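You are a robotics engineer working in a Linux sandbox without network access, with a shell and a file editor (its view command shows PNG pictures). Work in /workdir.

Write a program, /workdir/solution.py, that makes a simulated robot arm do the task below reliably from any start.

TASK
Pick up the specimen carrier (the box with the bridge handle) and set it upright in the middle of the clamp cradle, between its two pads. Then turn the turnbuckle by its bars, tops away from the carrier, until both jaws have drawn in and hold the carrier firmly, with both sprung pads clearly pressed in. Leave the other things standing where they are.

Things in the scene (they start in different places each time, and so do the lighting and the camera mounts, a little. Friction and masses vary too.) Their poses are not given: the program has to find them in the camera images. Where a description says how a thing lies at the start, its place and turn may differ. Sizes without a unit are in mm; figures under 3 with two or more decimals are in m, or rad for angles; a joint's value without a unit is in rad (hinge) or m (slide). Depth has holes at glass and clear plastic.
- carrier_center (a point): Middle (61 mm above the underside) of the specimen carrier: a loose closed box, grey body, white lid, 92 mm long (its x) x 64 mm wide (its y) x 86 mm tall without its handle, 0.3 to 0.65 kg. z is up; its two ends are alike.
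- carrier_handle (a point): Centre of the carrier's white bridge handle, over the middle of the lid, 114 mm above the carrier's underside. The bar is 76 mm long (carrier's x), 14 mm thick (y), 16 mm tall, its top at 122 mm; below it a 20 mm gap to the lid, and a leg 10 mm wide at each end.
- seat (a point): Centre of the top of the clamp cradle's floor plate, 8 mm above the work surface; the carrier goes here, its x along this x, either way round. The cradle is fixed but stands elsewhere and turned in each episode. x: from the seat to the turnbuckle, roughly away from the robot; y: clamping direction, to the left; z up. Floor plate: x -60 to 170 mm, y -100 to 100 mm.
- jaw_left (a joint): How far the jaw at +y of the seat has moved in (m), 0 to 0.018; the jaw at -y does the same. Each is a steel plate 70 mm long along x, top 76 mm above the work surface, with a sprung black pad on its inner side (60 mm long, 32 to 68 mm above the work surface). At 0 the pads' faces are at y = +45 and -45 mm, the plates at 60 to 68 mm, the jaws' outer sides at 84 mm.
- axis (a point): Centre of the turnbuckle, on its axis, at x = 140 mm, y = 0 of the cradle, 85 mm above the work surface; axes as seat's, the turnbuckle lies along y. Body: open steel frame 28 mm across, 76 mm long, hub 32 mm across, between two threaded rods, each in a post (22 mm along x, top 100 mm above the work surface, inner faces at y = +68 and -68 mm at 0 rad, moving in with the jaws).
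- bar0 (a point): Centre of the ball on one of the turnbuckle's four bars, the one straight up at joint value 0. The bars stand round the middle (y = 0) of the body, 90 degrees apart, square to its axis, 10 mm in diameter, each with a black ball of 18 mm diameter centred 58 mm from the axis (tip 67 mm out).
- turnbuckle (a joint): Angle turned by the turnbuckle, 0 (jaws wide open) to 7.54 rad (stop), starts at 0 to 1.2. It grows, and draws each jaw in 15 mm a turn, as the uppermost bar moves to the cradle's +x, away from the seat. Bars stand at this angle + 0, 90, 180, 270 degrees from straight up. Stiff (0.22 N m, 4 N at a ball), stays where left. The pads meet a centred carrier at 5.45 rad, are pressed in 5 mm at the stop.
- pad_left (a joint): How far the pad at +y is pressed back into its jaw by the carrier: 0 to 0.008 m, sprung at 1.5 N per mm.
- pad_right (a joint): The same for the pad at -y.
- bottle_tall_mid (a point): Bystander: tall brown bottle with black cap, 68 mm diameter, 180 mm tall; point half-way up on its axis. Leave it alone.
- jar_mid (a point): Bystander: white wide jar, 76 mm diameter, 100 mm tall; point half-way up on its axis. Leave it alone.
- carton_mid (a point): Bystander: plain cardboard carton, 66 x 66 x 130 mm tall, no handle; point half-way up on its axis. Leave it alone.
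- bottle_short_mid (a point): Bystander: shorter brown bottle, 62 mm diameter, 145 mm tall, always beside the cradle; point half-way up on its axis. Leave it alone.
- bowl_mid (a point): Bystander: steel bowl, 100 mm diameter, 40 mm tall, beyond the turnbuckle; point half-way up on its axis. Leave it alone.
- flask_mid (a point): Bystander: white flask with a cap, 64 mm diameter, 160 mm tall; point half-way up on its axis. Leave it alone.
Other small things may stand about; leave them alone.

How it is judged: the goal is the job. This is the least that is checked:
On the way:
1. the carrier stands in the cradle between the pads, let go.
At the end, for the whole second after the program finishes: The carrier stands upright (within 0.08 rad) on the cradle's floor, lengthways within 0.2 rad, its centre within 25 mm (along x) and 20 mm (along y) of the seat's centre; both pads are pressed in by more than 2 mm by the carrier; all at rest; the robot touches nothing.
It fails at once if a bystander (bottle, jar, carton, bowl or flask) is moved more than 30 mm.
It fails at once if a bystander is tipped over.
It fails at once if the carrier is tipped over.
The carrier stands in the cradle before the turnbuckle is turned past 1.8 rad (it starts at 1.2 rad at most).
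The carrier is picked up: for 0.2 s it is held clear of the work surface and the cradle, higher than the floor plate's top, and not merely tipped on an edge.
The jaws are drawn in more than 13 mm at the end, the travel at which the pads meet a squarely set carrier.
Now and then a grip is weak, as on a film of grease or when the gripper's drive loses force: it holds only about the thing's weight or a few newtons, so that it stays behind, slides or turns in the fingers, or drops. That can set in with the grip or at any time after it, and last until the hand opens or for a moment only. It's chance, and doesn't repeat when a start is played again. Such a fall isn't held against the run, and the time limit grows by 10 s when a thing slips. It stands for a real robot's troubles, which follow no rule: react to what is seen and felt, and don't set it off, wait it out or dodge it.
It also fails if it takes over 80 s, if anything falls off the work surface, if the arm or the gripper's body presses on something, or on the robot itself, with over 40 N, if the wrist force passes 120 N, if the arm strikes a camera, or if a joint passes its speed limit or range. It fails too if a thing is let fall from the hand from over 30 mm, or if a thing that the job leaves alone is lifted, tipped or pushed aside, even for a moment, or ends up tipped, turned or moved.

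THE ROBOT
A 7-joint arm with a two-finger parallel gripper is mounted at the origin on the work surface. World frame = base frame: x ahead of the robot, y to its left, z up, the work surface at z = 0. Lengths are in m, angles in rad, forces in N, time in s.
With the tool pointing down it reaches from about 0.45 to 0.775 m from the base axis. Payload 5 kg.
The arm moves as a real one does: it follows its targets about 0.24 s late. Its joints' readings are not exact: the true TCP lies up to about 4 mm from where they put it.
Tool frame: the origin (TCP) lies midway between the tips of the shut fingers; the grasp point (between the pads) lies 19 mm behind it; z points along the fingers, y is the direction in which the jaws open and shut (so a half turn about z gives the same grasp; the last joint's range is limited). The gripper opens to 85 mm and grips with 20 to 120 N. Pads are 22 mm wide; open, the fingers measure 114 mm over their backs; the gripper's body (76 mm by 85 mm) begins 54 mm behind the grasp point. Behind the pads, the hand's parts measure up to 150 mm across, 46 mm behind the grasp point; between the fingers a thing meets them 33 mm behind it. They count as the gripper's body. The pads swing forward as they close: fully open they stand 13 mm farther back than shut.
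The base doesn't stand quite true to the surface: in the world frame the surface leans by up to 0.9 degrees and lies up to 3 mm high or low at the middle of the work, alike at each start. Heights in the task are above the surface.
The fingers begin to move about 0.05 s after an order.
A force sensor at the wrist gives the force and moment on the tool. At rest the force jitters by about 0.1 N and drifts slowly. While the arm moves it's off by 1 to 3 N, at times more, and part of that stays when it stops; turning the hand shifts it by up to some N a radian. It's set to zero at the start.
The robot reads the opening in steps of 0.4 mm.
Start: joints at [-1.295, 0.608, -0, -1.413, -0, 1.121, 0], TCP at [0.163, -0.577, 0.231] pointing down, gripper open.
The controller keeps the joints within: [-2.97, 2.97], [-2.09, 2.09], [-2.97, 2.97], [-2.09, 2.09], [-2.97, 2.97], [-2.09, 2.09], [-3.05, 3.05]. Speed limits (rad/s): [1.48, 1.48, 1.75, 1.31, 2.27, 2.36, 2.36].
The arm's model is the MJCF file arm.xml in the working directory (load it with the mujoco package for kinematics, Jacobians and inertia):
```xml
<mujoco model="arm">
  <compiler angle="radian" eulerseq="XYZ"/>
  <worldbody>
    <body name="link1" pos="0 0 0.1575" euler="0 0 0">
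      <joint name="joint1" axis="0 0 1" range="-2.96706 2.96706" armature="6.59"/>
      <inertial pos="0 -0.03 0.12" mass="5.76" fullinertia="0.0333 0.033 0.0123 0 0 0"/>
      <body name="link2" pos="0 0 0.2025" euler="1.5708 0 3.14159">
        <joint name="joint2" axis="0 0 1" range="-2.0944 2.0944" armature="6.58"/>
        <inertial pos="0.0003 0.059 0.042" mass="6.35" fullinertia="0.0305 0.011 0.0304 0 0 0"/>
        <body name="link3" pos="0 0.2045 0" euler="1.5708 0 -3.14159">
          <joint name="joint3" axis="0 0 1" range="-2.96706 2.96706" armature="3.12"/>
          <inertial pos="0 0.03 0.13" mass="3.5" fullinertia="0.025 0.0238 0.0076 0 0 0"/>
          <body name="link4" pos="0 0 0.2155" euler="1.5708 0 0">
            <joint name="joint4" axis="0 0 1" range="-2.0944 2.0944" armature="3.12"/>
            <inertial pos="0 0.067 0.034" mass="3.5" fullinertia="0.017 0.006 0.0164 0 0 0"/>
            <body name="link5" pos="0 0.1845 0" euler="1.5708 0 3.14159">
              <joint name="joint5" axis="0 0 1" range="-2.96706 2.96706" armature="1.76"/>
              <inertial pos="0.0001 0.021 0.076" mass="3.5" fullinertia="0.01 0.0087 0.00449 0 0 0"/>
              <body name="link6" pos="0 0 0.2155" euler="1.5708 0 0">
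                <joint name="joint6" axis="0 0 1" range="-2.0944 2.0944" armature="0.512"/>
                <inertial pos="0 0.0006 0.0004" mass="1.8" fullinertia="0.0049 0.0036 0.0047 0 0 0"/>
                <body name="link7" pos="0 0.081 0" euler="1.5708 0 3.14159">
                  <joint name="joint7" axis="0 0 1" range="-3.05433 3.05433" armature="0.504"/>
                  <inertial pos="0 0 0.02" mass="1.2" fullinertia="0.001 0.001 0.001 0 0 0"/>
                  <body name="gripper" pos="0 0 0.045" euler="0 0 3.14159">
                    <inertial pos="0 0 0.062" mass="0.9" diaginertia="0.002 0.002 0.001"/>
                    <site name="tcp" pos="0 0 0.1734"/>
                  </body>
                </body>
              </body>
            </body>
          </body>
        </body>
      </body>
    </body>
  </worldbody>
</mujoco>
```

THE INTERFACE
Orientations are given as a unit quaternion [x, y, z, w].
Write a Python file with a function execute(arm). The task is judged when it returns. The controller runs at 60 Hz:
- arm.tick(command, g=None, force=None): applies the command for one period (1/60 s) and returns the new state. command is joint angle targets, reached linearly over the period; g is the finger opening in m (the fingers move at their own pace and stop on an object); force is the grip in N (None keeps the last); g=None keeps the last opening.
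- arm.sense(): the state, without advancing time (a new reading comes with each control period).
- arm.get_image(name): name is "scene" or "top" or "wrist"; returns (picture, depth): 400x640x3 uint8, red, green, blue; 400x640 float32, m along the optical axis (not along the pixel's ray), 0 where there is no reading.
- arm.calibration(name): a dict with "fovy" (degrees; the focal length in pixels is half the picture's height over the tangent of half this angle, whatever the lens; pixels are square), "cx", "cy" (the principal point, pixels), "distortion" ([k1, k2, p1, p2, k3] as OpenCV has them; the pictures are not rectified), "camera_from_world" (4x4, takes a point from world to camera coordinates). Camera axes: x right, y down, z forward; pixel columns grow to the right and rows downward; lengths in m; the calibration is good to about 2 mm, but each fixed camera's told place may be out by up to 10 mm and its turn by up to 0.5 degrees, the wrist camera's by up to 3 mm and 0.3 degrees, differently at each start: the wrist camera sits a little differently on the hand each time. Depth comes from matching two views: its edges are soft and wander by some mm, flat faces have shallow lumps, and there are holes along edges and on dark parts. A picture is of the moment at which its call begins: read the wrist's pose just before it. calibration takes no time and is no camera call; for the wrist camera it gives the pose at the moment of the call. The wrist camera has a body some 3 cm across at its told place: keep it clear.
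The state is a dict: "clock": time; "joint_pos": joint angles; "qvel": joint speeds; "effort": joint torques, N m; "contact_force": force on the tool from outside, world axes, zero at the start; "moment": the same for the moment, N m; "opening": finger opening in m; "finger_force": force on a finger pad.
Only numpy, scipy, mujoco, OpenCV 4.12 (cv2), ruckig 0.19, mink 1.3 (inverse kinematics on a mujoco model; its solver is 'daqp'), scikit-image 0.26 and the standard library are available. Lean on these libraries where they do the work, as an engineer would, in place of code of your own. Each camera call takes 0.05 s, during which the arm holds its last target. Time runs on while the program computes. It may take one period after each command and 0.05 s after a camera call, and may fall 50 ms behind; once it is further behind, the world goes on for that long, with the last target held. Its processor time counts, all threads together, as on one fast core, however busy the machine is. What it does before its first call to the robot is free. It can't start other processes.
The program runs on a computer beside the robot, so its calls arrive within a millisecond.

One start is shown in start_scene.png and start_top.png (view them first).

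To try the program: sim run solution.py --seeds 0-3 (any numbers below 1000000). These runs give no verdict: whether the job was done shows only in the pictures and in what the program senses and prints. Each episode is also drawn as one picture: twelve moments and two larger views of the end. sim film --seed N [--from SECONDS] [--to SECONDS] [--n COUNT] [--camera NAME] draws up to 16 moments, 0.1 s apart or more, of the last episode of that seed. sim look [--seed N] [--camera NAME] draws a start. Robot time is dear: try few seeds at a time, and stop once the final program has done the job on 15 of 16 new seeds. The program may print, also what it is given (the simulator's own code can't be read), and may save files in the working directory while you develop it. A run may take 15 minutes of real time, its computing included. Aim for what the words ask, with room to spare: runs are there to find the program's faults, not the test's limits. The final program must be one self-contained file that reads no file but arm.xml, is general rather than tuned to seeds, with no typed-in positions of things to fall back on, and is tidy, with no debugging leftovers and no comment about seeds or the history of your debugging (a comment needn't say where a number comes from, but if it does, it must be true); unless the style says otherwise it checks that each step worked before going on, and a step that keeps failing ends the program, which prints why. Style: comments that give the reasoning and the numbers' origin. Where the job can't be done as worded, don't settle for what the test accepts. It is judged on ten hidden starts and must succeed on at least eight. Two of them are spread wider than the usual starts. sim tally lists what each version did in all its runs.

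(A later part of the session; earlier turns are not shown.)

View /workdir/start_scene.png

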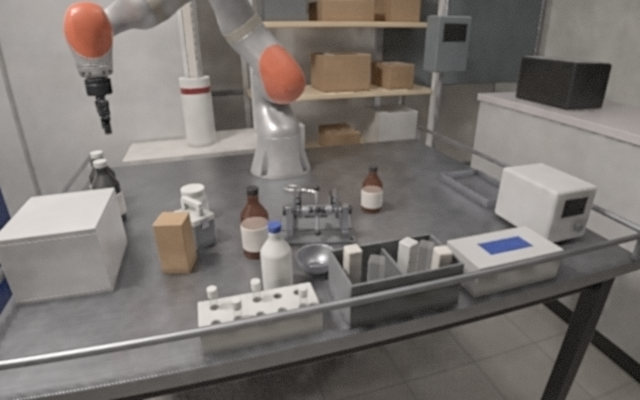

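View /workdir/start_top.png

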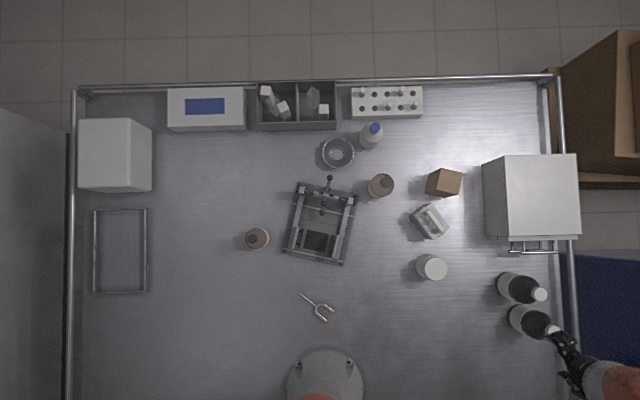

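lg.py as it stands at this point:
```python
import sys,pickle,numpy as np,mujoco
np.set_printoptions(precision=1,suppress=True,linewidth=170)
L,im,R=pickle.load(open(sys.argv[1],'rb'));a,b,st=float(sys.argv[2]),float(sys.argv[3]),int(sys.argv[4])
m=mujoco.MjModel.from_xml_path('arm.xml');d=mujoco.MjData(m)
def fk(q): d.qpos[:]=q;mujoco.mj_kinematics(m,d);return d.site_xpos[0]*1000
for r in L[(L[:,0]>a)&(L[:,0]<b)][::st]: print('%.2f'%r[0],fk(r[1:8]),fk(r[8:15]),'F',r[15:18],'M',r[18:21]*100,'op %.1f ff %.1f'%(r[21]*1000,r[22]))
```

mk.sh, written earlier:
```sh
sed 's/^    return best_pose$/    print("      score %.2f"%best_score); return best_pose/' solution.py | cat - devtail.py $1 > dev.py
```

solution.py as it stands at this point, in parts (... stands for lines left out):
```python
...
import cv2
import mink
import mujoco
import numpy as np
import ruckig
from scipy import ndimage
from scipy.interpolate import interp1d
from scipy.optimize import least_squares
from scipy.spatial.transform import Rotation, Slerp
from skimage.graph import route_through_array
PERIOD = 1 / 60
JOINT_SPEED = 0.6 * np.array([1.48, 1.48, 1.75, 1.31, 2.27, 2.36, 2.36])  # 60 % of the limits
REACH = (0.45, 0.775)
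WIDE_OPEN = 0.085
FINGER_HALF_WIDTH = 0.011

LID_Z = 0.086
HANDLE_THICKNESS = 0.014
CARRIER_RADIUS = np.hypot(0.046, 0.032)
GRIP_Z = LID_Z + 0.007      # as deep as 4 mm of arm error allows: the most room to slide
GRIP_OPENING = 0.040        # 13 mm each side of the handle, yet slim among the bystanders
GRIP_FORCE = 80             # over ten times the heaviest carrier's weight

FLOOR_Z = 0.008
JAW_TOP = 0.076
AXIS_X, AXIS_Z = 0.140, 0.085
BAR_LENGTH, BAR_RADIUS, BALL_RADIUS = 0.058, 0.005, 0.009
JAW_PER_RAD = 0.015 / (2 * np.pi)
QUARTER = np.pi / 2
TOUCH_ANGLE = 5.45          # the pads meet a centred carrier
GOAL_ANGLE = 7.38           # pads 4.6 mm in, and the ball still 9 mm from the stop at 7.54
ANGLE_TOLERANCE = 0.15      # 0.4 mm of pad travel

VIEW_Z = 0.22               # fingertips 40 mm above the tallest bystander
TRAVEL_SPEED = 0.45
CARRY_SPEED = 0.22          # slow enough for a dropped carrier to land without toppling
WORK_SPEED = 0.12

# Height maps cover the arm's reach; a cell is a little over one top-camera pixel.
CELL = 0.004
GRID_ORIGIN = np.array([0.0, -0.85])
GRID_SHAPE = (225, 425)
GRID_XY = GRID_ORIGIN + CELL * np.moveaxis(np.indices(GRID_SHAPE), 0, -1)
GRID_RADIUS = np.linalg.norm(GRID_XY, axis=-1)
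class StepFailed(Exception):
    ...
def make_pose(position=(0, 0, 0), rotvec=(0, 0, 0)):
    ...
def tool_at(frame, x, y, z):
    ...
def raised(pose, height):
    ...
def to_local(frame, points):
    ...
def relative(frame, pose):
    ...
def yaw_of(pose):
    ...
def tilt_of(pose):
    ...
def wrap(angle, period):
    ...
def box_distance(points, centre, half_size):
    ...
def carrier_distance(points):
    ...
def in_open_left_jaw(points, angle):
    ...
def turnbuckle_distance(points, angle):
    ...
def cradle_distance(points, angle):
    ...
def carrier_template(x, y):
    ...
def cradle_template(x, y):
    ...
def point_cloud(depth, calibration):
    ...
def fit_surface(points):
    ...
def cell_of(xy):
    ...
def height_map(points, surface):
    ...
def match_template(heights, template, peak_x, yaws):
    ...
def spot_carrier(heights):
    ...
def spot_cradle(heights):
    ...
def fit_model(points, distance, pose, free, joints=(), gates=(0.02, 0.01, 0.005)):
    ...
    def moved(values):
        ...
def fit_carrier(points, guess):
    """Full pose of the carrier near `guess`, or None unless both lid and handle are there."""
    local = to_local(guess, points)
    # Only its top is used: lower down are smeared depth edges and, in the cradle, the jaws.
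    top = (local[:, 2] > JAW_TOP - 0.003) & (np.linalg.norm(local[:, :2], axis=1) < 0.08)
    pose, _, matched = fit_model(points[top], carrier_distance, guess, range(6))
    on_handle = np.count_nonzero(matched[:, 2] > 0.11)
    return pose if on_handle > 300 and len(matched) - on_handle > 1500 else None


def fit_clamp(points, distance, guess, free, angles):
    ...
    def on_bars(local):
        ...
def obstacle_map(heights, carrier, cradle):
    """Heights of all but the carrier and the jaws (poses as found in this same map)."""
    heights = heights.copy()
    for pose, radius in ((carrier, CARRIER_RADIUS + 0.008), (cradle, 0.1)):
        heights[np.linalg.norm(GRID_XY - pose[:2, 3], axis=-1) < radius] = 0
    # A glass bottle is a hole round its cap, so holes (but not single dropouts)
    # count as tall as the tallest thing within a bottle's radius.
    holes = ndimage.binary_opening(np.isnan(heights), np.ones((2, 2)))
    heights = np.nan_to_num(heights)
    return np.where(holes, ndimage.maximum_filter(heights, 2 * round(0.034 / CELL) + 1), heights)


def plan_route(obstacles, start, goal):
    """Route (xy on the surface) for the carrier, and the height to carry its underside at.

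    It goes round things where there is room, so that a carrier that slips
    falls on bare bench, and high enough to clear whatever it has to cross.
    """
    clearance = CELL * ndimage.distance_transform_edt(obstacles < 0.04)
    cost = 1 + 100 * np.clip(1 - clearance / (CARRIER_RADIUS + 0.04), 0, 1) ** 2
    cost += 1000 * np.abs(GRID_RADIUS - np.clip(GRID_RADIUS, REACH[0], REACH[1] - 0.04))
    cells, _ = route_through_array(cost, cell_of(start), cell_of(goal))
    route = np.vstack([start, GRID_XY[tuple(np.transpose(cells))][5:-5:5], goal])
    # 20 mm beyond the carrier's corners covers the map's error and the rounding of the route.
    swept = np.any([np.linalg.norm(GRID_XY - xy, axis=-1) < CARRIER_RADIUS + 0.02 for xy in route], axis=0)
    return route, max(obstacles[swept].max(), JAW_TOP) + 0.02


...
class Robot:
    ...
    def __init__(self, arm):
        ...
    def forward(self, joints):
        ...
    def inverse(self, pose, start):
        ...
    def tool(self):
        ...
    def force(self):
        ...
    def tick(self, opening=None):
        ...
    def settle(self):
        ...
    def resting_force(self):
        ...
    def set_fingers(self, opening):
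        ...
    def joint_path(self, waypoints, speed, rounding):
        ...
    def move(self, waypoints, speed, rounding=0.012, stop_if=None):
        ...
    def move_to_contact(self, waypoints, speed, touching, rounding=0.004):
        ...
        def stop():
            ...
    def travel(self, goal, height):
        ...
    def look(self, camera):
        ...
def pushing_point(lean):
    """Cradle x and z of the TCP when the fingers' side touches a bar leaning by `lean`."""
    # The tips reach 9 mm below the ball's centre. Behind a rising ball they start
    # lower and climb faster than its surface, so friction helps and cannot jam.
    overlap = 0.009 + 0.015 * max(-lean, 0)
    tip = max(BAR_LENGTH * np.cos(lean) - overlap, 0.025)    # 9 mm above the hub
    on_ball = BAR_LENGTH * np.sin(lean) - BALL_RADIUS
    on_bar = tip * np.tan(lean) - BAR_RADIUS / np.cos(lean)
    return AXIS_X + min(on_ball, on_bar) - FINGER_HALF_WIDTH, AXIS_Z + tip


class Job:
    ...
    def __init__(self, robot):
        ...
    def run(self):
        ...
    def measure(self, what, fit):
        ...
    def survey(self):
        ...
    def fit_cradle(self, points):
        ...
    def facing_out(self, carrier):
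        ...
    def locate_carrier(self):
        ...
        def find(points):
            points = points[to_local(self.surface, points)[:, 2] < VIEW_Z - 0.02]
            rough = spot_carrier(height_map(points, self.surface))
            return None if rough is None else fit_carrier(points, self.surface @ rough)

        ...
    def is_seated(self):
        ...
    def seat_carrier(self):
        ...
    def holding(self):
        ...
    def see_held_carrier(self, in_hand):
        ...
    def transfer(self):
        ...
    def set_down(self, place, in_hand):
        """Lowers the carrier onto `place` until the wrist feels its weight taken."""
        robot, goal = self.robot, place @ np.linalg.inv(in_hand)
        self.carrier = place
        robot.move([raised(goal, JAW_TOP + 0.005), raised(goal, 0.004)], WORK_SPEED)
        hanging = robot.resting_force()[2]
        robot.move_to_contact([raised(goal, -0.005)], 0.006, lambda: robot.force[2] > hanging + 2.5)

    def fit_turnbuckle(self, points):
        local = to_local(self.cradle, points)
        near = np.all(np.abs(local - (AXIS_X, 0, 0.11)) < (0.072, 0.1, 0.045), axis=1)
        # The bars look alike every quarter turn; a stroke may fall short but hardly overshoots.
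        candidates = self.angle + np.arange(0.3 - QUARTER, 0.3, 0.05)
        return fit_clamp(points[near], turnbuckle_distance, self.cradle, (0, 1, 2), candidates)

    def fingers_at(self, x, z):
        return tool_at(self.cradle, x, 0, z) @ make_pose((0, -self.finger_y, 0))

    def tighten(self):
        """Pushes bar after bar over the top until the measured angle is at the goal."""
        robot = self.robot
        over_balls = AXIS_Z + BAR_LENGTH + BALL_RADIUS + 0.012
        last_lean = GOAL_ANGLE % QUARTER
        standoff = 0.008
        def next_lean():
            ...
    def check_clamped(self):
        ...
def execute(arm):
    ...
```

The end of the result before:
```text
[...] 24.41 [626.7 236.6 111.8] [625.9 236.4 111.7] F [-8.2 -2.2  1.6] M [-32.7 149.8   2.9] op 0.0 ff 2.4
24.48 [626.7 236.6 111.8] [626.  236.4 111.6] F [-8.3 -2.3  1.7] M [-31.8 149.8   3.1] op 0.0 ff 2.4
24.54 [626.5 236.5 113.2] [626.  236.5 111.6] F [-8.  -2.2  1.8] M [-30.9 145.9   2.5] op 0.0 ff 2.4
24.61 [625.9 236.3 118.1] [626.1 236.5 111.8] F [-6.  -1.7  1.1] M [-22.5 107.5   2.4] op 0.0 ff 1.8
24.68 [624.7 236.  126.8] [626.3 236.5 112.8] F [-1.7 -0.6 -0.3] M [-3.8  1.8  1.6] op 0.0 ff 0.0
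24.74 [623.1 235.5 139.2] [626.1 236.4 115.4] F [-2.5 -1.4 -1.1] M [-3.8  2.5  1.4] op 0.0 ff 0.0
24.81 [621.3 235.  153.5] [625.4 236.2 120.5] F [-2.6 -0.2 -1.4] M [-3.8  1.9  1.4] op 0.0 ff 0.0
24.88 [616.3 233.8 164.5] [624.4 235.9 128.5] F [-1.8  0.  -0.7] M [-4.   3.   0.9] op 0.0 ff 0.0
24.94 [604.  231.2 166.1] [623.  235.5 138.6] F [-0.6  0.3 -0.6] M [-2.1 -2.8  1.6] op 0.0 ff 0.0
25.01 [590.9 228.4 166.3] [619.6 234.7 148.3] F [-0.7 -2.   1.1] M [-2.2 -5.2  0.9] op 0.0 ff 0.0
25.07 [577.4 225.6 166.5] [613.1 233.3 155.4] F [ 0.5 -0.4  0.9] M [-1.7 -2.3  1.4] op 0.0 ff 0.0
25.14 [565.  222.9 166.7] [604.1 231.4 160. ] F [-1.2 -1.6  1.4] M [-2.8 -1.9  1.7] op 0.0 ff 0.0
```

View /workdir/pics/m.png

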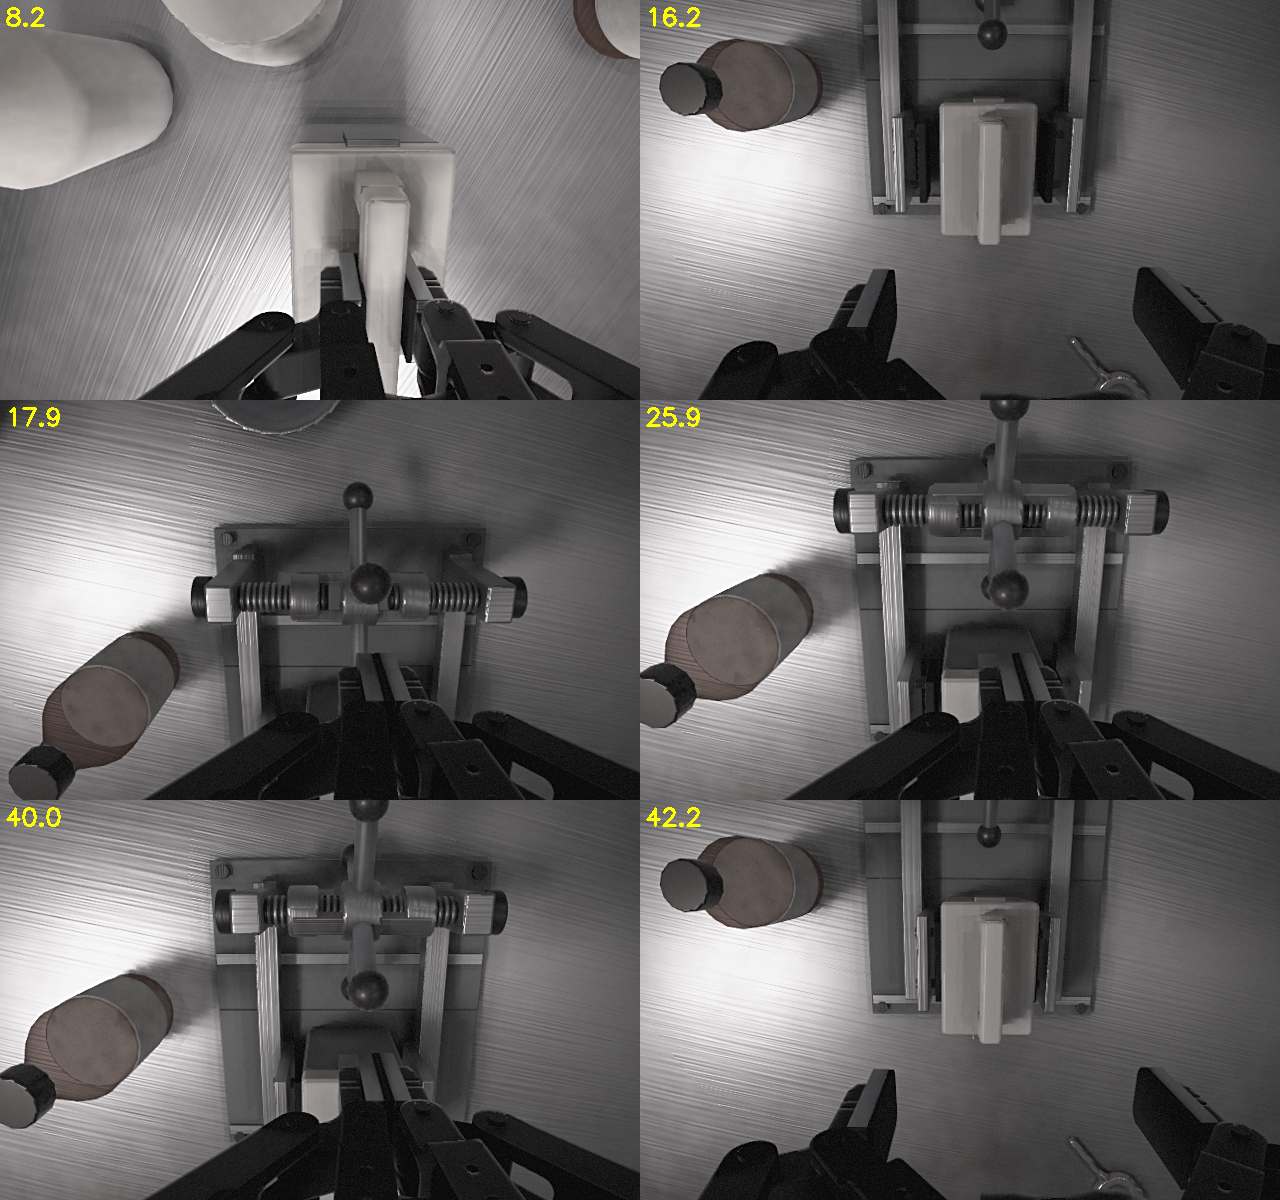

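```bash
cd /workdir; cat > ed.py <<'E'
def edit(*pairs):
    s=open('solution.py').read()
    for a,b in pairs:
        assert s.count(a)==1,a
        s=s.replace(a,b)
    open('solution.py','w').write(s)
E
python - <<'E'
from ed import edit
edit(
("GRIP_FORCE = 80             # over ten times the heaviest carrier's weight\n",
 "GRIP_FORCE = 50             # about eight times the heaviest carrier's weight\nSLIDE_ROOM = 0.122 - GRIP_Z  # how far the handle can slide down the pads before it falls\n"),
("return pose if on_handle > 300 and len(matched) - on_handle > 1500 else None",
 "# The counts are about 40 % of the pixels that handle and lid fill in the wrist views.\n    return pose if on_handle > 1000 and len(matched) - on_handle > 3500 else None"),
("""    for pose, radius in ((carrier, CARRIER_RADIUS + 0.008), (cradle, 0.1)):
        heights[np.linalg.norm(GRID_XY - pose[:2, 3], axis=-1) < radius] = 0
""","""    for pose, half_size in ((carrier, (0.046, 0.032)), (cradle, (0.035, 0.084))):
        beyond = np.abs((GRID_XY - pose[:2, 3]) @ pose[:2, :2]) - half_size
        heights[beyond.max(axis=-1) < 0.014] = 0    # with their soft depth edges
"""),
("    return route, max(obstacles[swept].max(), JAW_TOP) + 0.02","    return route, max(obstacles[swept].max(), JAW_TOP) + SLIDE_ROOM + 0.005"),
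("0.009 + 0.015 * max(-lean, 0)","0.009 + 0.022 * max(-lean, 0)"),
("""    tip = max(BAR_LENGTH * np.cos(lean) - overlap, 0.025)    # 9 mm above the hub
""","""    tip = BAR_LENGTH * np.cos(lean) - overlap
    if lean > 0:
        tip = max(tip, 0.025)   # 9 mm above the hub
"""),
("    return AXIS_X + min(on_ball, on_bar) - FINGER_HALF_WIDTH, AXIS_Z + tip","    return AXIS_X + min(on_ball, on_bar) - FINGER_HALF_WIDTH + PUSH_GIVE, AXIS_Z + tip"),
("ANGLE_TOLERANCE = 0.15      # 0.4 mm of pad travel\n","ANGLE_TOLERANCE = 0.15      # 0.4 mm of pad travel\nPUSH_GIVE = 0.002           # measured: a pushed bar trails the fingers' nominal side by 2 to 3 mm\n"),
("""            points = points[to_local(self.surface, points)[:, 2] < VIEW_Z - 0.02]
            rough = spot_carrier(height_map(points, self.surface))
            return None if rough is None else fit_carrier(points, self.surface @ rough)
""","""            points = points[to_local(self.surface, points)[:, 2] < VIEW_Z - 0.01]
            heights = height_map(points, self.surface)
            # It stands on the bench or the floor plate or, after a fall, anywhere up to the jaws' tops.
            for base in np.linspace(FLOOR_Z / 2, JAW_TOP, 7):
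                rough = spot_carrier(heights - base)
                pose = None if rough is None else fit_carrier(points, self.surface @ raised(rough, base))
                if pose is not None:
                    return pose
            return None
"""),
("""        robot, goal = self.robot, place @ np.linalg.inv(in_hand)
        self.carrier = place
        robot.move([raised(goal, JAW_TOP + 0.005), raised(goal, 0.004)], WORK_SPEED)
        hanging = robot.resting_force()[2]
        robot.move_to_contact([raised(goal, -0.005)], 0.006, lambda: robot.force[2] > hanging + 2.5)
""","""        robot, goal = self.robot, place @ np.linalg.inv(in_hand)
        hanging = robot.resting_force()[2]

        def bumped():
            return robot.force[2] > hanging + 8     # well over the sensor's 3 N of error in motion

        # The quick part ends where even a carrier that has slid meanwhile is clear of the floor.
        if robot.move_to_contact([raised(goal, JAW_TOP + 0.005), raised(goal, SLIDE_ROOM)], WORK_SPEED, bumped):
            self.carrier = robot.tool @ in_hand
            return "the carrier caught on a jaw"
        in_hand = self.see_held_carrier(in_hand)
        if in_hand is None:
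            return "the carrier fell into the cradle"
        goal, self.carrier = place @ np.linalg.inv(in_hand), place
        if robot.move_to_contact([raised(goal, 0.003)], 0.035, bumped):
            return None
        # At a creep the sensor is quiet enough to feel the lightest carrier's 2.9 N go.
        hanging = robot.resting_force()[2]
        if robot.move_to_contact([raised(goal, -0.005)], 0.006, lambda: robot.force[2] > hanging + 2.5):
            return None
        return "the cradle's floor was not felt"
"""))
E
cat > rt.py <<'E'
import sys,pickle,numpy as np,cv2
from solution import *
out=[]
for f in sys.argv[1:]:
  for o,r,h in pickle.load(open(f,'rb'))[2]:
    im=cv2.applyColorMap(np.clip(o/.2*255,0,255).astype(np.uint8),cv2.COLORMAP_TURBO)
    for p in cell_of(r): cv2.circle(im,(int(p[1]),int(p[0])),1,(255,255,255),-1)
    cv2.circle(im,(int(p[1]),int(p[0])),14,(255,255,255),1)
    im=cv2.resize(im[60:,80:310][::-1,::-1],None,fx=2,fy=2,interpolation=0);out.append(cv2.putText(im,'%.3f'%h,(5,320),0,.7,(255,255,255),2))
while len(out)%3: out.append(out[0]*0)
cv2.imwrite('pics/rt.png',np.vstack([np.hstack(out[i:i+3]) for i in range(0,len(out),3)]))
E
sh mk.sh; sim run dev.py --seeds 2-6; python rt.py $(ls -tr data/r_*|tail -6)
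```

View /workdir/pics/rt.png

```text
seed 2: ran (43.46 s, 0.56 s of it while the program computed)
  peaks (forces smoothed over 0.04 s; joint_speed as a share of its limit): {'wrist_N': 12.77, 'joint_speed': 0.53}
  printed:
          score 0.75
          score 0.72
          score 0.88
      3.4 fit_cradle [462.867 114.233   1.061  -0.001   0.016  -0.29 ] 0.719 
          score 0.88
      5.1 locate_carrier [ 181.894 -263.288   -1.135    0.001    0.003   -1.051] Fmax 5.0
          route 16 0.11
      7.8 see_held_carrier [  0.491  -1.636 -92.792   0.003  -0.004   0.004] 
     10.7 see_held_carrier [  0.425  -1.557 -92.776   0.003  -0.004   0.006] 
     12.2 see_held_carrier [  0.283  -1.68  -92.7     0.003  -0.003   0.002] 
     14.4 set_down None Fmax 5.9
          score 0.69
     16.6 locate_carrier [-0.113 -0.595  8.59  -0.     0.001  0.001] Fmax 4.3
     18.3 fit_turnbuckle [462.29  114.495   1.329] 0.720 exp 0.719 F 4.3 
     21.7 fit_turnbuckle [462.735 114.502   1.501] 1.085 exp 1.097 F 13.7 
     26.2 fit_turnbuckle [463.3   114.325   1.368] 2.650 exp 2.668 F 12.2 
     30.6 fit_turnbuckle [462.996 114.521   1.419] 4.233 exp 4.238 F 12.3 
     35.0 fit_turnbuckle [463.158 114.279   1.432] 5.794 exp 5.809 F 12.3 
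     40.0 fit_turnbuckle [462.574 114.574   1.522] 7.378 exp 7.380 F 13.2 
          score 0.66
     42.1 locate_carrier [ 0.302 -0.68   8.138 -0.001  0.002  0.005] Fmax 3.7
    Clamped at 7.38 rad; pads pressed in by about [3.9 5.3] mm.
    data/r_665299685337.pkl
seed 3: ran (44.99 s, 0.66 s of it while the program computed)
  peaks (forces smoothed over 0.04 s; joint_speed as a share of its limit): {'wrist_N': 19.15, 'joint_speed': 0.56}
  printed:
          score 0.77
          score 0.72
          score 0.87
      3.4 fit_cradle [429.348  55.028   1.884   0.007   0.016   0.056] 0.113 
          score 0.89
      5.4 locate_carrier [  87.653 -382.673    0.008    0.006   -0.002   -1.563] Fmax 4.6
          route 20 0.168
      8.0 see_held_carrier [  0.451  -1.433 -92.225   0.004  -0.002   0.006] 
     11.6 see_held_carrier [  0.866  -1.276 -92.304   0.005  -0.007   0.013] 
     13.6 see_held_carrier [  0.406  -1.245 -92.147   0.005  -0.002   0.012] 
     15.8 set_down None Fmax 12.7
          score 0.68
     18.0 locate_carrier [-0.495  0.401  8.517  0.004  0.001 -0.008] Fmax 3.7
     19.5 fit_turnbuckle [429.612  54.901   2.486] 0.111 exp 0.113 F 26.5 
     23.2 fit_turnbuckle [429.594  54.944   2.714] 1.098 exp 1.097 F 11.2 
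     27.7 fit_turnbuckle [430.082  54.932   2.512] 2.655 exp 2.668 F 20.8 
     32.1 fit_turnbuckle [429.581  54.962   2.758] 4.244 exp 4.238 F 19.6 
     36.5 fit_turnbuckle [430.098  54.959   2.647] 5.800 exp 5.809 F 20.2 
     41.5 fit_turnbuckle [429.391  54.937   2.766] 7.385 exp 7.380 F 19.0 
          score 0.65
     43.6 locate_carrier [-0.449  0.04   7.65   0.002  0.003 -0.008] Fmax 3.6
    Clamped at 7.38 rad; pads pressed in by about [4.7 4.6] mm.
    data/r_666684480136.pkl
seed 4: ran (44.08 s, 0.78 s of it while the program computed)
  peaks (forces smoothed over 0.04 s; joint_speed as a share of its limit): {'wrist_N': 15.76, 'joint_speed': 0.56}
  printed:
          score 0.79
          score 0.74
          score 0.89
      3.2 fit_cradle [492.308 -11.114  -0.987   0.002   0.018  -0.298] 0.842 
          score 0.87
      4.8 locate_carrier [ 203.329 -201.419   -0.137    0.004    0.003   -0.922] Fmax 5.9
          route 14 0.217
      7.4 see_held_carrier [  0.715  -0.865 -93.317   0.004  -0.009   0.001] 
     10.7 see_held_carrier [  0.805  -0.993 -93.268   0.004  -0.009   0.001] 
     13.2 see_held_carrier [  0.699  -0.948 -93.281   0.003  -0.008   0.001] 
     15.5 set_down None Fmax 5.1
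          score 0.72
     17.8 locate_carrier [-0.013  0.025  8.272  0.001  0.001 -0.002] Fmax 4.0
     19.5 fit_turnbuckle [491.917 -11.231  -0.958] 0.840 exp 0.842 F 4.0 
     22.9 fit_turnbuckle [492.291 -11.236  -0.817] 1.144 exp 1.097 F 11.5 
     27.3 fit_turnbuckle [492.696 -11.348  -0.968] 2.708 exp 2.668 F 18.3 
     31.8 fit_turnbuckle [492.185 -11.127  -0.812] 4.295 exp 4.238 F 19.5 
     36.2 fit_turnbuckle [492.707 -11.45   -0.928] 5.848 exp 5.809 F 17.2 
     40.6 fit_turnbuckle [492.295 -11.214  -0.801] 7.431 exp 7.380 F 19.2 
          score 0.70
     42.8 locate_carrier [-0.048 -0.13   8.098 -0.001  0.001  0.001] Fmax 3.3
    Clamped at 7.43 rad; pads pressed in by about [4.6 4.9] mm.
    data/r_668366742911.pkl
seed 5: ran (45.12 s, 0.42 s of it while the program computed)
  peaks (forces smoothed over 0.04 s; joint_speed as a share of its limit): {'wrist_N': 18.11, 'joint_speed': 0.6}
  printed:
          score 0.75
          score 0.71
          score 0.88
      3.5 fit_cradle [417.879 100.271   0.655   0.005   0.014   0.207] 0.280 
          score 0.85
      5.7 locate_carrier [  20.08  -410.099   -1.353    0.006   -0.002    0.925] Fmax 3.9
          route 21 0.171
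      8.4 see_held_carrier [  1.066  -1.585 -92.435   0.007  -0.      0.006] 
     12.2 see_held_carrier [  0.816  -2.012 -92.283   0.005   0.004   0.005] 
     14.2 see_held_carrier [  0.806  -1.666 -92.292   0.006   0.002  -0.001] 
     16.4 set_down None Fmax 6.0
          score 0.70
     18.5 locate_carrier [-0.427 -0.045  8.54   0.005 -0.002 -0.002] Fmax 4.7
     20.1 fit_turnbuckle [417.568 100.31    0.892] 0.281 exp 0.280 F 21.4 
     23.6 fit_turnbuckle [417.841 100.33    1.21 ] 1.156 exp 1.097 F 12.7 
     28.0 fit_turnbuckle [418.148 100.514   1.048] 2.721 exp 2.668 F 21.4 
     32.3 fit_turnbuckle [417.785 100.065   1.247] 4.303 exp 4.238 F 22.8 
     36.7 fit_turnbuckle [418.189 100.272   1.1  ] 5.860 exp 5.809 F 22.7 
     41.6 fit_turnbuckle [417.748 100.412   1.195] 7.442 exp 7.380 F 20.0 
          score 0.68
     43.8 locate_carrier [-0.046 -0.014  7.965  0.006 -0.004 -0.005] Fmax 4.0
    Clamped at 7.44 rad; pads pressed in by about [4.7 4.8] mm.
    data/r_669518683430.pkl
seed 6: ran (44.44 s, 0.61 s of it while the program computed)
  peaks (forces smoothed over 0.04 s; joint_speed as a share of its limit): {'wrist_N': 20.67, 'joint_speed': 0.6}
  printed:
          score 0.78
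          score 0.80
          score 0.89
      3.5 fit_cradle [473.794  99.147   5.327   0.005   0.016   0.049] 0.379 
          score 0.89
      5.5 locate_carrier [  40.707 -192.416    0.092    0.001    0.005    0.965] Fmax 3.4
          route 10 0.11
      8.2 see_held_carrier [  1.176  -1.948 -93.394   0.004   0.001   0.002] 
     10.7 see_held_carrier [  1.497  -2.139 -93.507   0.004  -0.004   0.013] 
     12.2 see_held_carrier [  1.371  -1.719 -93.454   0.005  -0.003   0.   ] 
     14.6 set_down None Fmax 11.1
          score 0.73
     16.9 locate_carrier [-0.642 -0.147  8.39   0.001  0.001 -0.005] Fmax 3.5
     18.5 fit_turnbuckle [474.045  99.503   5.153] 0.374 exp 0.379 F 22.6 
     22.0 fit_turnbuckle [473.939  99.594   5.323] 1.040 exp 1.097 F 11.8 
     26.6 fit_turnbuckle [474.532  99.6     5.186] 2.595 exp 2.668 F 22.5 
     31.2 fit_turnbuckle [474.101  99.509   5.212] 4.181 exp 4.238 F 22.2 
     35.8 fit_turnbuckle [474.523  99.324   5.146] 5.743 exp 5.809 F 21.3 
     40.9 fit_turnbuckle [474.043  99.534   5.317] 7.326 exp 7.380 F 19.4 
          score 0.70
     43.1 locate_carrier [-1.164 -0.133  8.371  0.004  0.002  0.007] Fmax 3.6
    Clamped at 7.33 rad; pads pressed in by about [4.3 4.6] mm.
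    data/r_726129264831.pkl
seed 2 drawn, picture: /workdir/pics/film_9_2.png
seed 3 drawn, picture: /workdir/pics/film_9_3.png
seed 4 drawn, picture: /workdir/pics/film_9_4.png
seed 5 drawn, picture: /workdir/pics/film_9_5.png
seed 6 drawn, picture: /workdir/pics/film_9_6.png
5 run
```

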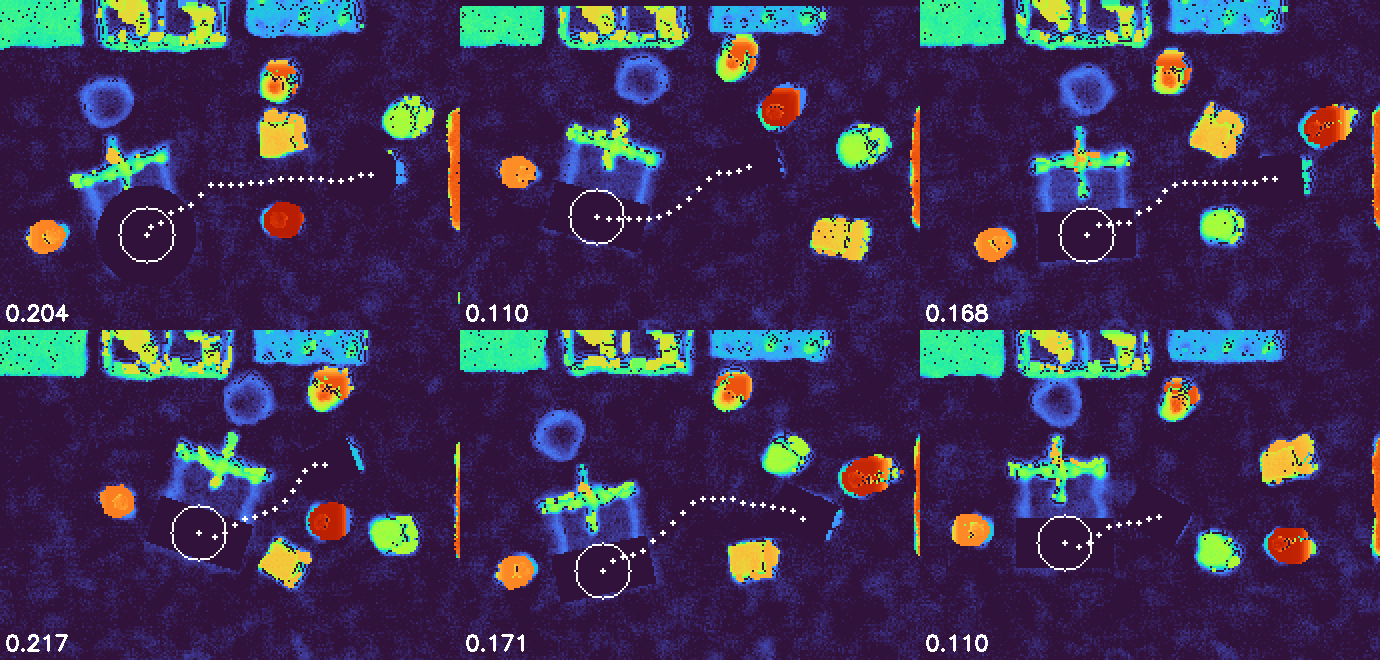

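```bash
cd /workdir; python lg.py data/r_666684480136.pkl 15.6 16.1 1; echo; python lg.py data/r_669518683430.pkl 24.6 26.6 3; echo;  python lg.py data/r_726129264831.pkl 23.1 25 3; sim tally
```

```text
15.61 [430.7  56.1 103.2] [430.6  56.1 104.2] F [-0.5 -0.1 -5.5] M [ 0.5 -1.7 -0.1] op 13.4 ff 51.1
15.62 [430.7  56.1 103.1] [430.6  56.1 104.2] F [-0.3 -0.1 -5.2] M [ 0.  -2.9 -0.6] op 13.4 ff 51.1
15.64 [430.7  56.1 103. ] [430.6  56.1 104.1] F [-0.2  0.  -5.1] M [ 0.1 -1.8 -0.5] op 13.4 ff 51.1
15.66 [430.7  56.1 102.9] [430.6  56.1 104. ] F [-0.2 -0.1 -5.1] M [ 0.3 -1.9 -0.8] op 13.4 ff 51.1
15.68 [430.7  56.1 102.8] [430.6  56.1 103.9] F [-0.2  0.  -5.3] M [-0.3 -2.6  0.1] op 13.4 ff 51.1
15.69 [430.7  56.1 102.7] [430.6  56.1 103.8] F [-0.2 -0.1 -5.4] M [ 0.  -2.1  0.9] op 13.4 ff 51.1
15.71 [430.7  56.1 102.6] [430.6  56.1 103.8] F [-0.1 -0.2 -5.3] M [-0.1 -2.  -0.3] op 13.4 ff 51.1
15.72 [430.7  56.1 102.5] [430.6  56.1 103.7] F [-0.2 -0.2 -5.4] M [-0.2 -2.7  0.3] op 13.4 ff 51.1
15.74 [430.7  56.1 102.4] [430.6  56.1 103.6] F [-0.  -0.1 -5.4] M [-0.  -2.  -0.4] op 13.4 ff 51.1
15.76 [430.7  56.1 102.3] [430.6  56.1 103.5] F [-0.2 -0.2 -5.4] M [-0.1 -2.5  0.5] op 13.4 ff 51.1
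15.78 [430.7  56.1 102.2] [430.6  56.1 103.4] F [-0.5 -0.5 -3. ] M [-8.8  9.9  0.7] op 13.4 ff 51.5
15.79 [430.7  56.1 102.1] [430.6  56.1 103.3] F [-1.4 -2.4  5.7] M [-42.1  30.6   2.4] op 13.4 ff 52.7
15.81 [430.6  56.1 103.3] [430.6  56.1 103.3] F [-3.2 -3.4 11.8] M [-56.4  64.1   3. ] op 13.4 ff 53.6
15.82 [430.6  56.1 103.3] [430.6  56.  103.2] F [-5.  -3.2 17.4] M [-47.3  97.8   2.7] op 13.4 ff 54.3
15.84 [430.6  56.1 103.3] [430.6  56.  103.2] F [-6.1 -2.7 22.7] M [-41.6 120.5   2.6] op 13.4 ff 54.9
15.86 [430.6  56.1 103.3] [430.6  56.  103.2] F [-6.8 -2.8 25.4] M [-44.6 136.7   3.4] op 13.4 ff 55.4
15.88 [430.6  56.1 103.3] [430.7  56.  103.2] F [ 0.5 -0.3 -1.1] M [-0.5 -4.8 -0.1] op 14.6 ff 0.0
15.89 [430.6  56.1 103.3] [430.7  56.1 103.1] F [-0.1 -0.3 -0.1] M [-0.3 -2.4 -0.1] op 16.9 ff 0.0
15.91 [430.6  56.1 103.3] [430.7  56.1 103. ] F [-0.3 -0.1 -0.7] M [-0.9 -1.  -0.3] op 19.3 ff 0.0
15.93 [430.6  56.1 103.3] [430.7  56.1 103. ] F [-0.  -0.2 -0.2] M [-0.5 -3.5 -0.2] op 21.7 ff 0.0
15.94 [430.6  56.1 103.3] [430.7  56.1 103. ] F [-0.2 -0.2 -0.3] M [-0.1 -1.5 -0.5] op 24.0 ff 0.0
15.96 [430.6  56.1 103.3] [430.7  56.1 103. ] F [-0.2 -0.3 -0.1] M [ 0.2 -1.6  0.2] op 26.4 ff 0.0
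15.97 [430.6  56.1 103.3] [430.7  56.1 103. ] F [-0.  -0.3 -0.2] M [-0.4 -2.1 -0.2] op 29.2 ff 0.0
15.99 [430.6  56.1 103.3] [430.7  56.1 103.1] F [-0.1 -0.3 -0.2] M [-0.8 -1.8 -0.2] op 31.5 ff 0.0
16.01 [430.6  56.1 103.3] [430.7  56.1 103.1] F [-0.1 -0.2 -0. ] M [-0.7 -2.   0. ] op 33.9 ff 0.0
16.02 [430.6  56.1 103.3] [430.7  56.1 103.1] F [-0.3 -0.4 -0.2] M [-0.4 -2.2 -0.5] op 36.6 ff 0.0
16.04 [430.6  56.1 103.3] [430.6  56.1 103.1] F [-0.4 -0.4 -0.1] M [-1.  -1.8 -0.6] op 38.6 ff 0.0
16.06 [430.6  56.1 103.3] [430.6  56.1 103.1] F [-0.4 -0.3 -0.2] M [-0.3 -2.3 -0.6] op 39.8 ff 0.0
16.07 [430.6  56.1 103.3] [430.6  56.1 103.2] F [-0.4 -0.2 -0.4] M [-0.6 -1.9 -0.3] op 39.8 ff 0.0
16.09 [430.6  56.1 103.3] [430.6  56.1 103.2] F [-0.4 -0.3 -0.4] M [-1.1 -2.3  0.3] op 39.8 ff 0.0

24.61 [512.5 121.9 119. ] [508.2 120.9 128.2] F [-0.  -0.5 -0.7] M [-6.8  0.3  3.7] op 0.0 ff 0.0
24.66 [515.4 122.5 120.2] [508.6 121.  125.5] F [-0.5 -0.7 -0.8] M [-6.4  1.   3.1] op 0.0 ff 0.0
24.71 [518.3 123.1 122. ] [509.6 121.2 123.5] F [-0.5 -0.7 -0.8] M [-5.4  2.1  2.9] op 0.0 ff 0.0
24.76 [521.1 123.7 124. ] [511.  121.5 122.3] F [-0.4 -0.6 -1.2] M [-7.  -0.2  2.2] op 0.0 ff 0.0
24.81 [523.9 124.2 125.9] [512.6 121.8 122. ] F [-12.2  -4.4  13.2] M [-67.3 234.6   4.2] op 0.0 ff 6.5
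24.86 [526.9 124.8 127.7] [514.4 122.2 122.3] F [-13.   -4.8  13.7] M [-69.6 236.7   4. ] op 0.0 ff 6.5
24.91 [529.9 125.5 129.4] [516.8 122.7 123.2] F [-10.6  -3.6  12.5] M [-61.1 199.2   4. ] op 0.0 ff 5.6
24.96 [532.9 126.1 130.9] [519.5 123.3 124.4] F [-9.1 -3.1 11.3] M [-55.8 175.1   3.8] op 0.0 ff 4.9
25.01 [536.1 126.8 132.1] [522.3 123.9 125.7] F [-7.2 -2.7  5.9] M [-44.6 130.5   4. ] op 0.0 ff 3.6
25.06 [539.4 127.4 132.8] [525.2 124.5 127. ] F [-4.5 -1.5 -1.5] M [-33.7  85.    3.5] op 0.0 ff 2.2
25.11 [542.7 128.1 133. ] [528.2 125.1 128.3] F [-2.9 -2.2 -3.3] M [-27.8  74.5   3.2] op 0.0 ff 1.9
25.16 [546.1 128.9 132.7] [531.2 125.7 129.5] F [-3.6 -3.1 -3.9] M [-25.4  80.1   4. ] op 0.0 ff 1.9
25.21 [549.5 129.6 132.2] [534.2 126.4 130.4] F [-3.8 -2.5 -3.9] M [-24.8  84.3   3.8] op 0.0 ff 2.0
25.26 [552.8 130.3 131.3] [537.4 127.  131.1] F [-4.2 -1.7 -4.3] M [-25.1  91.2   4. ] op 0.0 ff 2.2
25.31 [556.  131.  130.3] [540.6 127.7 131.4] F [-4.4 -1.9 -5. ] M [-25.6  97.2   4.2] op 0.0 ff 2.3
25.36 [559.2 131.6 129. ] [543.9 128.4 131.4] F [-4.6 -1.4 -3.8] M [-25.3 102.1   3. ] op 0.0 ff 2.5
25.41 [562.1 132.3 127.3] [547.1 129.1 131.1] F [-5.6 -0.9 -1.2] M [-28.8 105.2   4.9] op 0.0 ff 2.6
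25.46 [564.8 132.8 125.2] [550.4 129.8 130.6] F [-4.5 -1.6  0.8] M [-27.2  99.    3.1] op 0.0 ff 2.5
25.51 [567.2 133.4 122.8] [553.7 130.5 129.8] F [-4.4 -1.8  4.2] M [-25.3  84.2   4. ] op 0.0 ff 2.2
25.56 [569.2 133.8 120. ] [556.9 131.2 128.7] F [-3.7 -1.2  5. ] M [-26.2  83.4   4. ] op 0.0 ff 2.4
25.61 [570.8 134.2 117. ] [559.8 131.8 127.2] F [-5.  -1.6  8.5] M [-26.4  84.9   3.2] op 0.0 ff 3.8
25.66 [572.1 134.4 114. ] [562.7 132.4 125.5] F [-0.7 -1.  11.3] M [-13.3  36.4   3.7] op 0.0 ff 3.7
25.71 [573.5 134.7 111.4] [565.3 132.9 123.4] F [-0.8 -0.7 11.7] M [-10.5  23.4   3.2] op 0.0 ff 3.8
25.76 [575.6 135.2 109.8] [567.4 133.4 121. ] F [-1.1 -1.  12. ] M [-6.8 10.   3.6] op 0.0 ff 4.0
25.81 [578.3 135.8 109.2] [569.4 133.8 118.5] F [-0.3 -1.4 11.5] M [-3.4 -6.6  4.3] op 0.0 ff 4.1
25.86 [580.6 136.3 109. ] [571.3 134.3 116.2] F [ 1.3 -0.3 12.1] M [  3.2 -24.1   2.8] op 0.0 ff 4.2
25.91 [582.4 136.6 108.9] [573.4 134.7 114.3] F [-0.6 -0.7  9.7] M [-0.5 -9.4  2.6] op 0.0 ff 4.0
25.96 [583.6 136.9 108.9] [575.2 135.1 112.7] F [-3.5 -1.7  5.8] M [-15.1  67.2   2.4] op 0.0 ff 3.5
26.01 [584.  137.  108.9] [576.8 135.5 111.4] F [-7.1 -2.2  2.3] M [-31.9 150.1   4.3] op 0.0 ff 3.0
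26.06 [584.1 137.  108.9] [578.3 135.8 110.4] F [-8.  -2.3  2.2] M [-35.3 162.1   4.2] op 0.0 ff 2.8
26.11 [584.1 137.  108.9] [579.8 136.1 109.8] F [-7.  -2.   2.6] M [-34.9 147.9   3.8] op 0.0 ff 2.6
26.16 [584.1 137.  108.9] [581.  136.3 109.5] F [-7.3 -1.9  2.6] M [-33.2 140.    4.5] op 0.0 ff 2.5
26.21 [584.1 137.  108.9] [581.8 136.5 109.2] F [-6.7 -2.   2.7] M [-32.  134.3   4.2] op 0.0 ff 2.4
26.26 [584.1 137.  108.9] [582.4 136.6 109.1] F [-6.1 -1.8  2.4] M [-31.6 131.    3.8] op 0.0 ff 2.4
26.31 [584.1 137.  108.9] [582.8 136.7 109. ] F [-6.1 -1.9  2.2] M [-31.7 128.5   3.9] op 0.0 ff 2.3
26.36 [584.1 137.  108.9] [583.1 136.8 108.9] F [-6.  -1.8  2.2] M [-31.  126.8   3.9] op 0.0 ff 2.3
26.41 [584.1 137.  108.9] [583.3 136.8 108.9] F [-5.8 -2.   2.3] M [-30.7 126.    3.2] op 0.0 ff 2.3
26.46 [584.1 137.  108.9] [583.4 136.9 108.8] F [-5.8 -1.8  2.1] M [-30.4 125.    3.2] op 0.0 ff 2.3
26.51 [584.1 137.  108.9] [583.5 136.9 108.8] F [-6.  -1.9  2.3] M [-30.3 124.4   3.5] op 0.0 ff 2.3
26.56 [584.1 137.  109.3] [583.5 136.9 108.8] F [-5.8 -1.9  2.3] M [-29.9 124.6   3.1] op 0.0 ff 2.3

23.12 [570.2 106.1 120.3] [561.8 105.6 122.1] F [-2.  -0.  -0.9] M [-1.3  4.  -2.2] op 0.0 ff 0.0
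23.17 [572.9 106.2 122.4] [563.1 105.7 120.8] F [-2.2 -0.8 -0.9] M [-2.2  4.3 -1.7] op 0.0 ff 0.0
23.22 [575.6 106.3 124.6] [565.  105.8 120.4] F [-1.2 -0.6 -0.2] M [-2.9  2.6 -2.5] op 0.0 ff 0.0
23.27 [578.4 106.4 126.7] [567.  105.9 120.7] F [-8.4 -0.9  0.3] M [-10.9 132.3  -2.3] op 0.0 ff 3.1
23.32 [581.2 106.6 128.7] [568.8 106.  121.5] F [-14.8  -1.1  11.3] M [-23.6 261.8  -1.6] op 0.0 ff 6.7
23.37 [584.2 106.7 130.6] [571.  106.1 122.9] F [-17.   -1.2  14.4] M [-29.5 287.6  -2.3] op 0.0 ff 7.4
23.42 [587.2 106.8 132.4] [573.7 106.2 124.5] F [-14.8  -1.7  13.8] M [-30.4 262.1  -2.8] op 0.0 ff 6.8
23.47 [590.3 107.  134. ] [576.5 106.3 126.2] F [-10.8  -0.8  10.4] M [-24.  198.2  -1.8] op 0.0 ff 5.1
23.52 [593.5 107.1 135.3] [579.5 106.5 127.9] F [-7.7 -1.1  3.4] M [-16.2 132.3  -2.4] op 0.0 ff 3.3
23.57 [596.8 107.3 136.3] [582.5 106.6 129.5] F [-4.7  0.  -1.8] M [-6.8 82.8 -3.4] op 0.0 ff 1.9
23.62 [600.1 107.4 136.8] [585.4 106.8 131. ] F [-4.2 -0.7 -3.7] M [-4.7 78.1 -1.8] op 0.0 ff 1.8
23.67 [603.6 107.6 136.7] [588.5 106.9 132.4] F [-4.7 -0.5 -3.6] M [-2.7 82.4 -1.9] op 0.0 ff 1.8
23.72 [607.  107.8 136.3] [591.6 107.1 133.6] F [-6.1 -0.4 -3.6] M [-1.9 86.8 -3.2] op 0.0 ff 1.9
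23.77 [610.4 107.9 135.6] [594.8 107.2 134.5] F [-5.8 -0.1 -3.7] M [-1.1 90.7 -2.7] op 0.0 ff 2.0
23.82 [613.8 108.1 134.6] [598.1 107.4 135. ] F [-5.6  0.5 -3.8] M [-0.3 94.8 -2.7] op 0.0 ff 2.1
23.87 [617.  108.3 133.5] [601.4 107.5 135.2] F [-6.4  0.7 -2.3] M [ -1.5 101.6  -2.3] op 0.0 ff 2.3
23.92 [620.2 108.4 131.9] [604.8 107.7 135.1] F [-6.3 -0.  -0.3] M [ -5.2 105.7  -1.2] op 0.0 ff 2.5
23.97 [623.1 108.6 130.1] [608.2 107.9 134.8] F [-5.4 -0.7  2.9] M [ -7.2 100.   -2. ] op 0.0 ff 2.4
24.02 [625.7 108.7 127.8] [611.6 108.1 134.2] F [-3.9  0.3  5.2] M [-9.8 89.7 -1.4] op 0.0 ff 2.3
24.07 [628.  108.9 125.2] [614.9 108.2 133.2] F [-4.9 -0.4  5.7] M [-10.6  86.5  -1.6] op 0.0 ff 2.2
24.12 [629.8 109.  122.4] [617.9 108.4 131.8] F [-4.6 -1.1  4.2] M [-9.8 83.9 -2.1] op 0.0 ff 2.1
24.17 [631.3 109.1 119.3] [620.7 108.5 130.1] F [-5.1 -0.8  4.7] M [-9.3 80.7 -3.4] op 0.0 ff 2.0
24.22 [632.7 109.2 116.4] [623.3 108.7 128.1] F [-5.2 -1.   4.8] M [-9.1 77.4 -2.5] op 0.0 ff 2.1
24.27 [634.6 109.3 114.3] [625.7 108.8 125.8] F [-3.  -0.7 10.2] M [-9.9 45.1 -1.8] op 0.0 ff 3.8
24.32 [637.2 109.4 113.2] [628.  108.9 123.5] F [-2.3 -0.1 10.8] M [-3.  25.9 -1.9] op 0.0 ff 3.6
24.37 [639.8 109.5 112.8] [630.  109.  121.1] F [-1.7 -0.1 10.7] M [-4.7 14.4 -1.8] op 0.0 ff 3.8
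24.42 [641.8 109.6 112.7] [632.1 109.2 119. ] F [-1.7 -0.3 10.2] M [-4.1 -0.5 -2.2] op -0.0 ff 3.8
24.47 [643.2 109.7 112.6] [634.4 109.3 117.3] F [-2.4 -0.3  8.3] M [-2.2 14.  -2.3] op -0.0 ff 3.6
24.52 [644.  109.7 112.6] [636.3 109.4 115.9] F [-4.6 -0.3  5.1] M [-1.5 75.3 -1. ] op -0.0 ff 3.2
24.57 [644.2 109.7 112.6] [637.9 109.5 114.7] F [-7.1 -0.1  2.5] M [  0.1 138.7  -1. ] op 0.0 ff 2.8
24.62 [644.2 109.7 112.6] [639.3 109.5 113.8] F [-8.4  0.8  1.2] M [ -2.3 163.6  -1.1] op 0.0 ff 2.6
24.67 [644.2 109.7 112.6] [640.5 109.6 113.3] F [-8.1  0.3  1. ] M [ -4.4 154.6  -0.8] op 0.0 ff 2.5
24.72 [644.2 109.7 112.6] [641.5 109.6 113. ] F [-8.1 -0.3  1.7] M [ -5.5 148.6  -1.4] op 0.0 ff 2.4
24.77 [644.2 109.7 112.6] [642.2 109.7 112.8] F [-8.2 -0.5  1.5] M [ -4.8 145.1  -2.8] op 0.0 ff 2.3
24.82 [644.2 109.7 112.6] [642.7 109.7 112.7] F [-7.6 -0.5  1.9] M [ -6.1 140.8  -2.1] op 0.0 ff 2.3
24.87 [644.2 109.7 112.6] [643.  109.7 112.6] F [-7.3 -0.4  1.5] M [ -5.9 138.1  -1.6] op 0.0 ff 2.3
24.92 [644.2 109.7 112.6] [643.2 109.7 112.6] F [-7.5 -0.5  1.7] M [ -6.6 141.6  -1.9] op 0.0 ff 2.2
24.97 [644.2 109.7 112.6] [643.4 109.7 112.5] F [-7.3 -0.5  1.7] M [ -6.1 139.6  -1.4] op 0.0 ff 2.2
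version 1, probe0.py: 1 runs, on seeds 0; peak wrist force 0 N, highest fall 0 mm, largest shift of a thing to be left alone 0 mm
version 2, probe1.py: 1 runs, on seeds 0; peak wrist force 1 N, highest fall 0 mm, largest shift of a thing to be left alone 0 mm
version 3, dev.py: 2 runs, on seeds 0-1; peak wrist force 20 N, highest fall 0 mm, largest shift of a thing to be left alone 0 mm
version 4, dev.py: 5 runs, on seeds 2-6; peak wrist force 21 N, highest fall 0 mm, largest shift of a thing to be left alone 0 mm
The program as it stands hasn't run.
```

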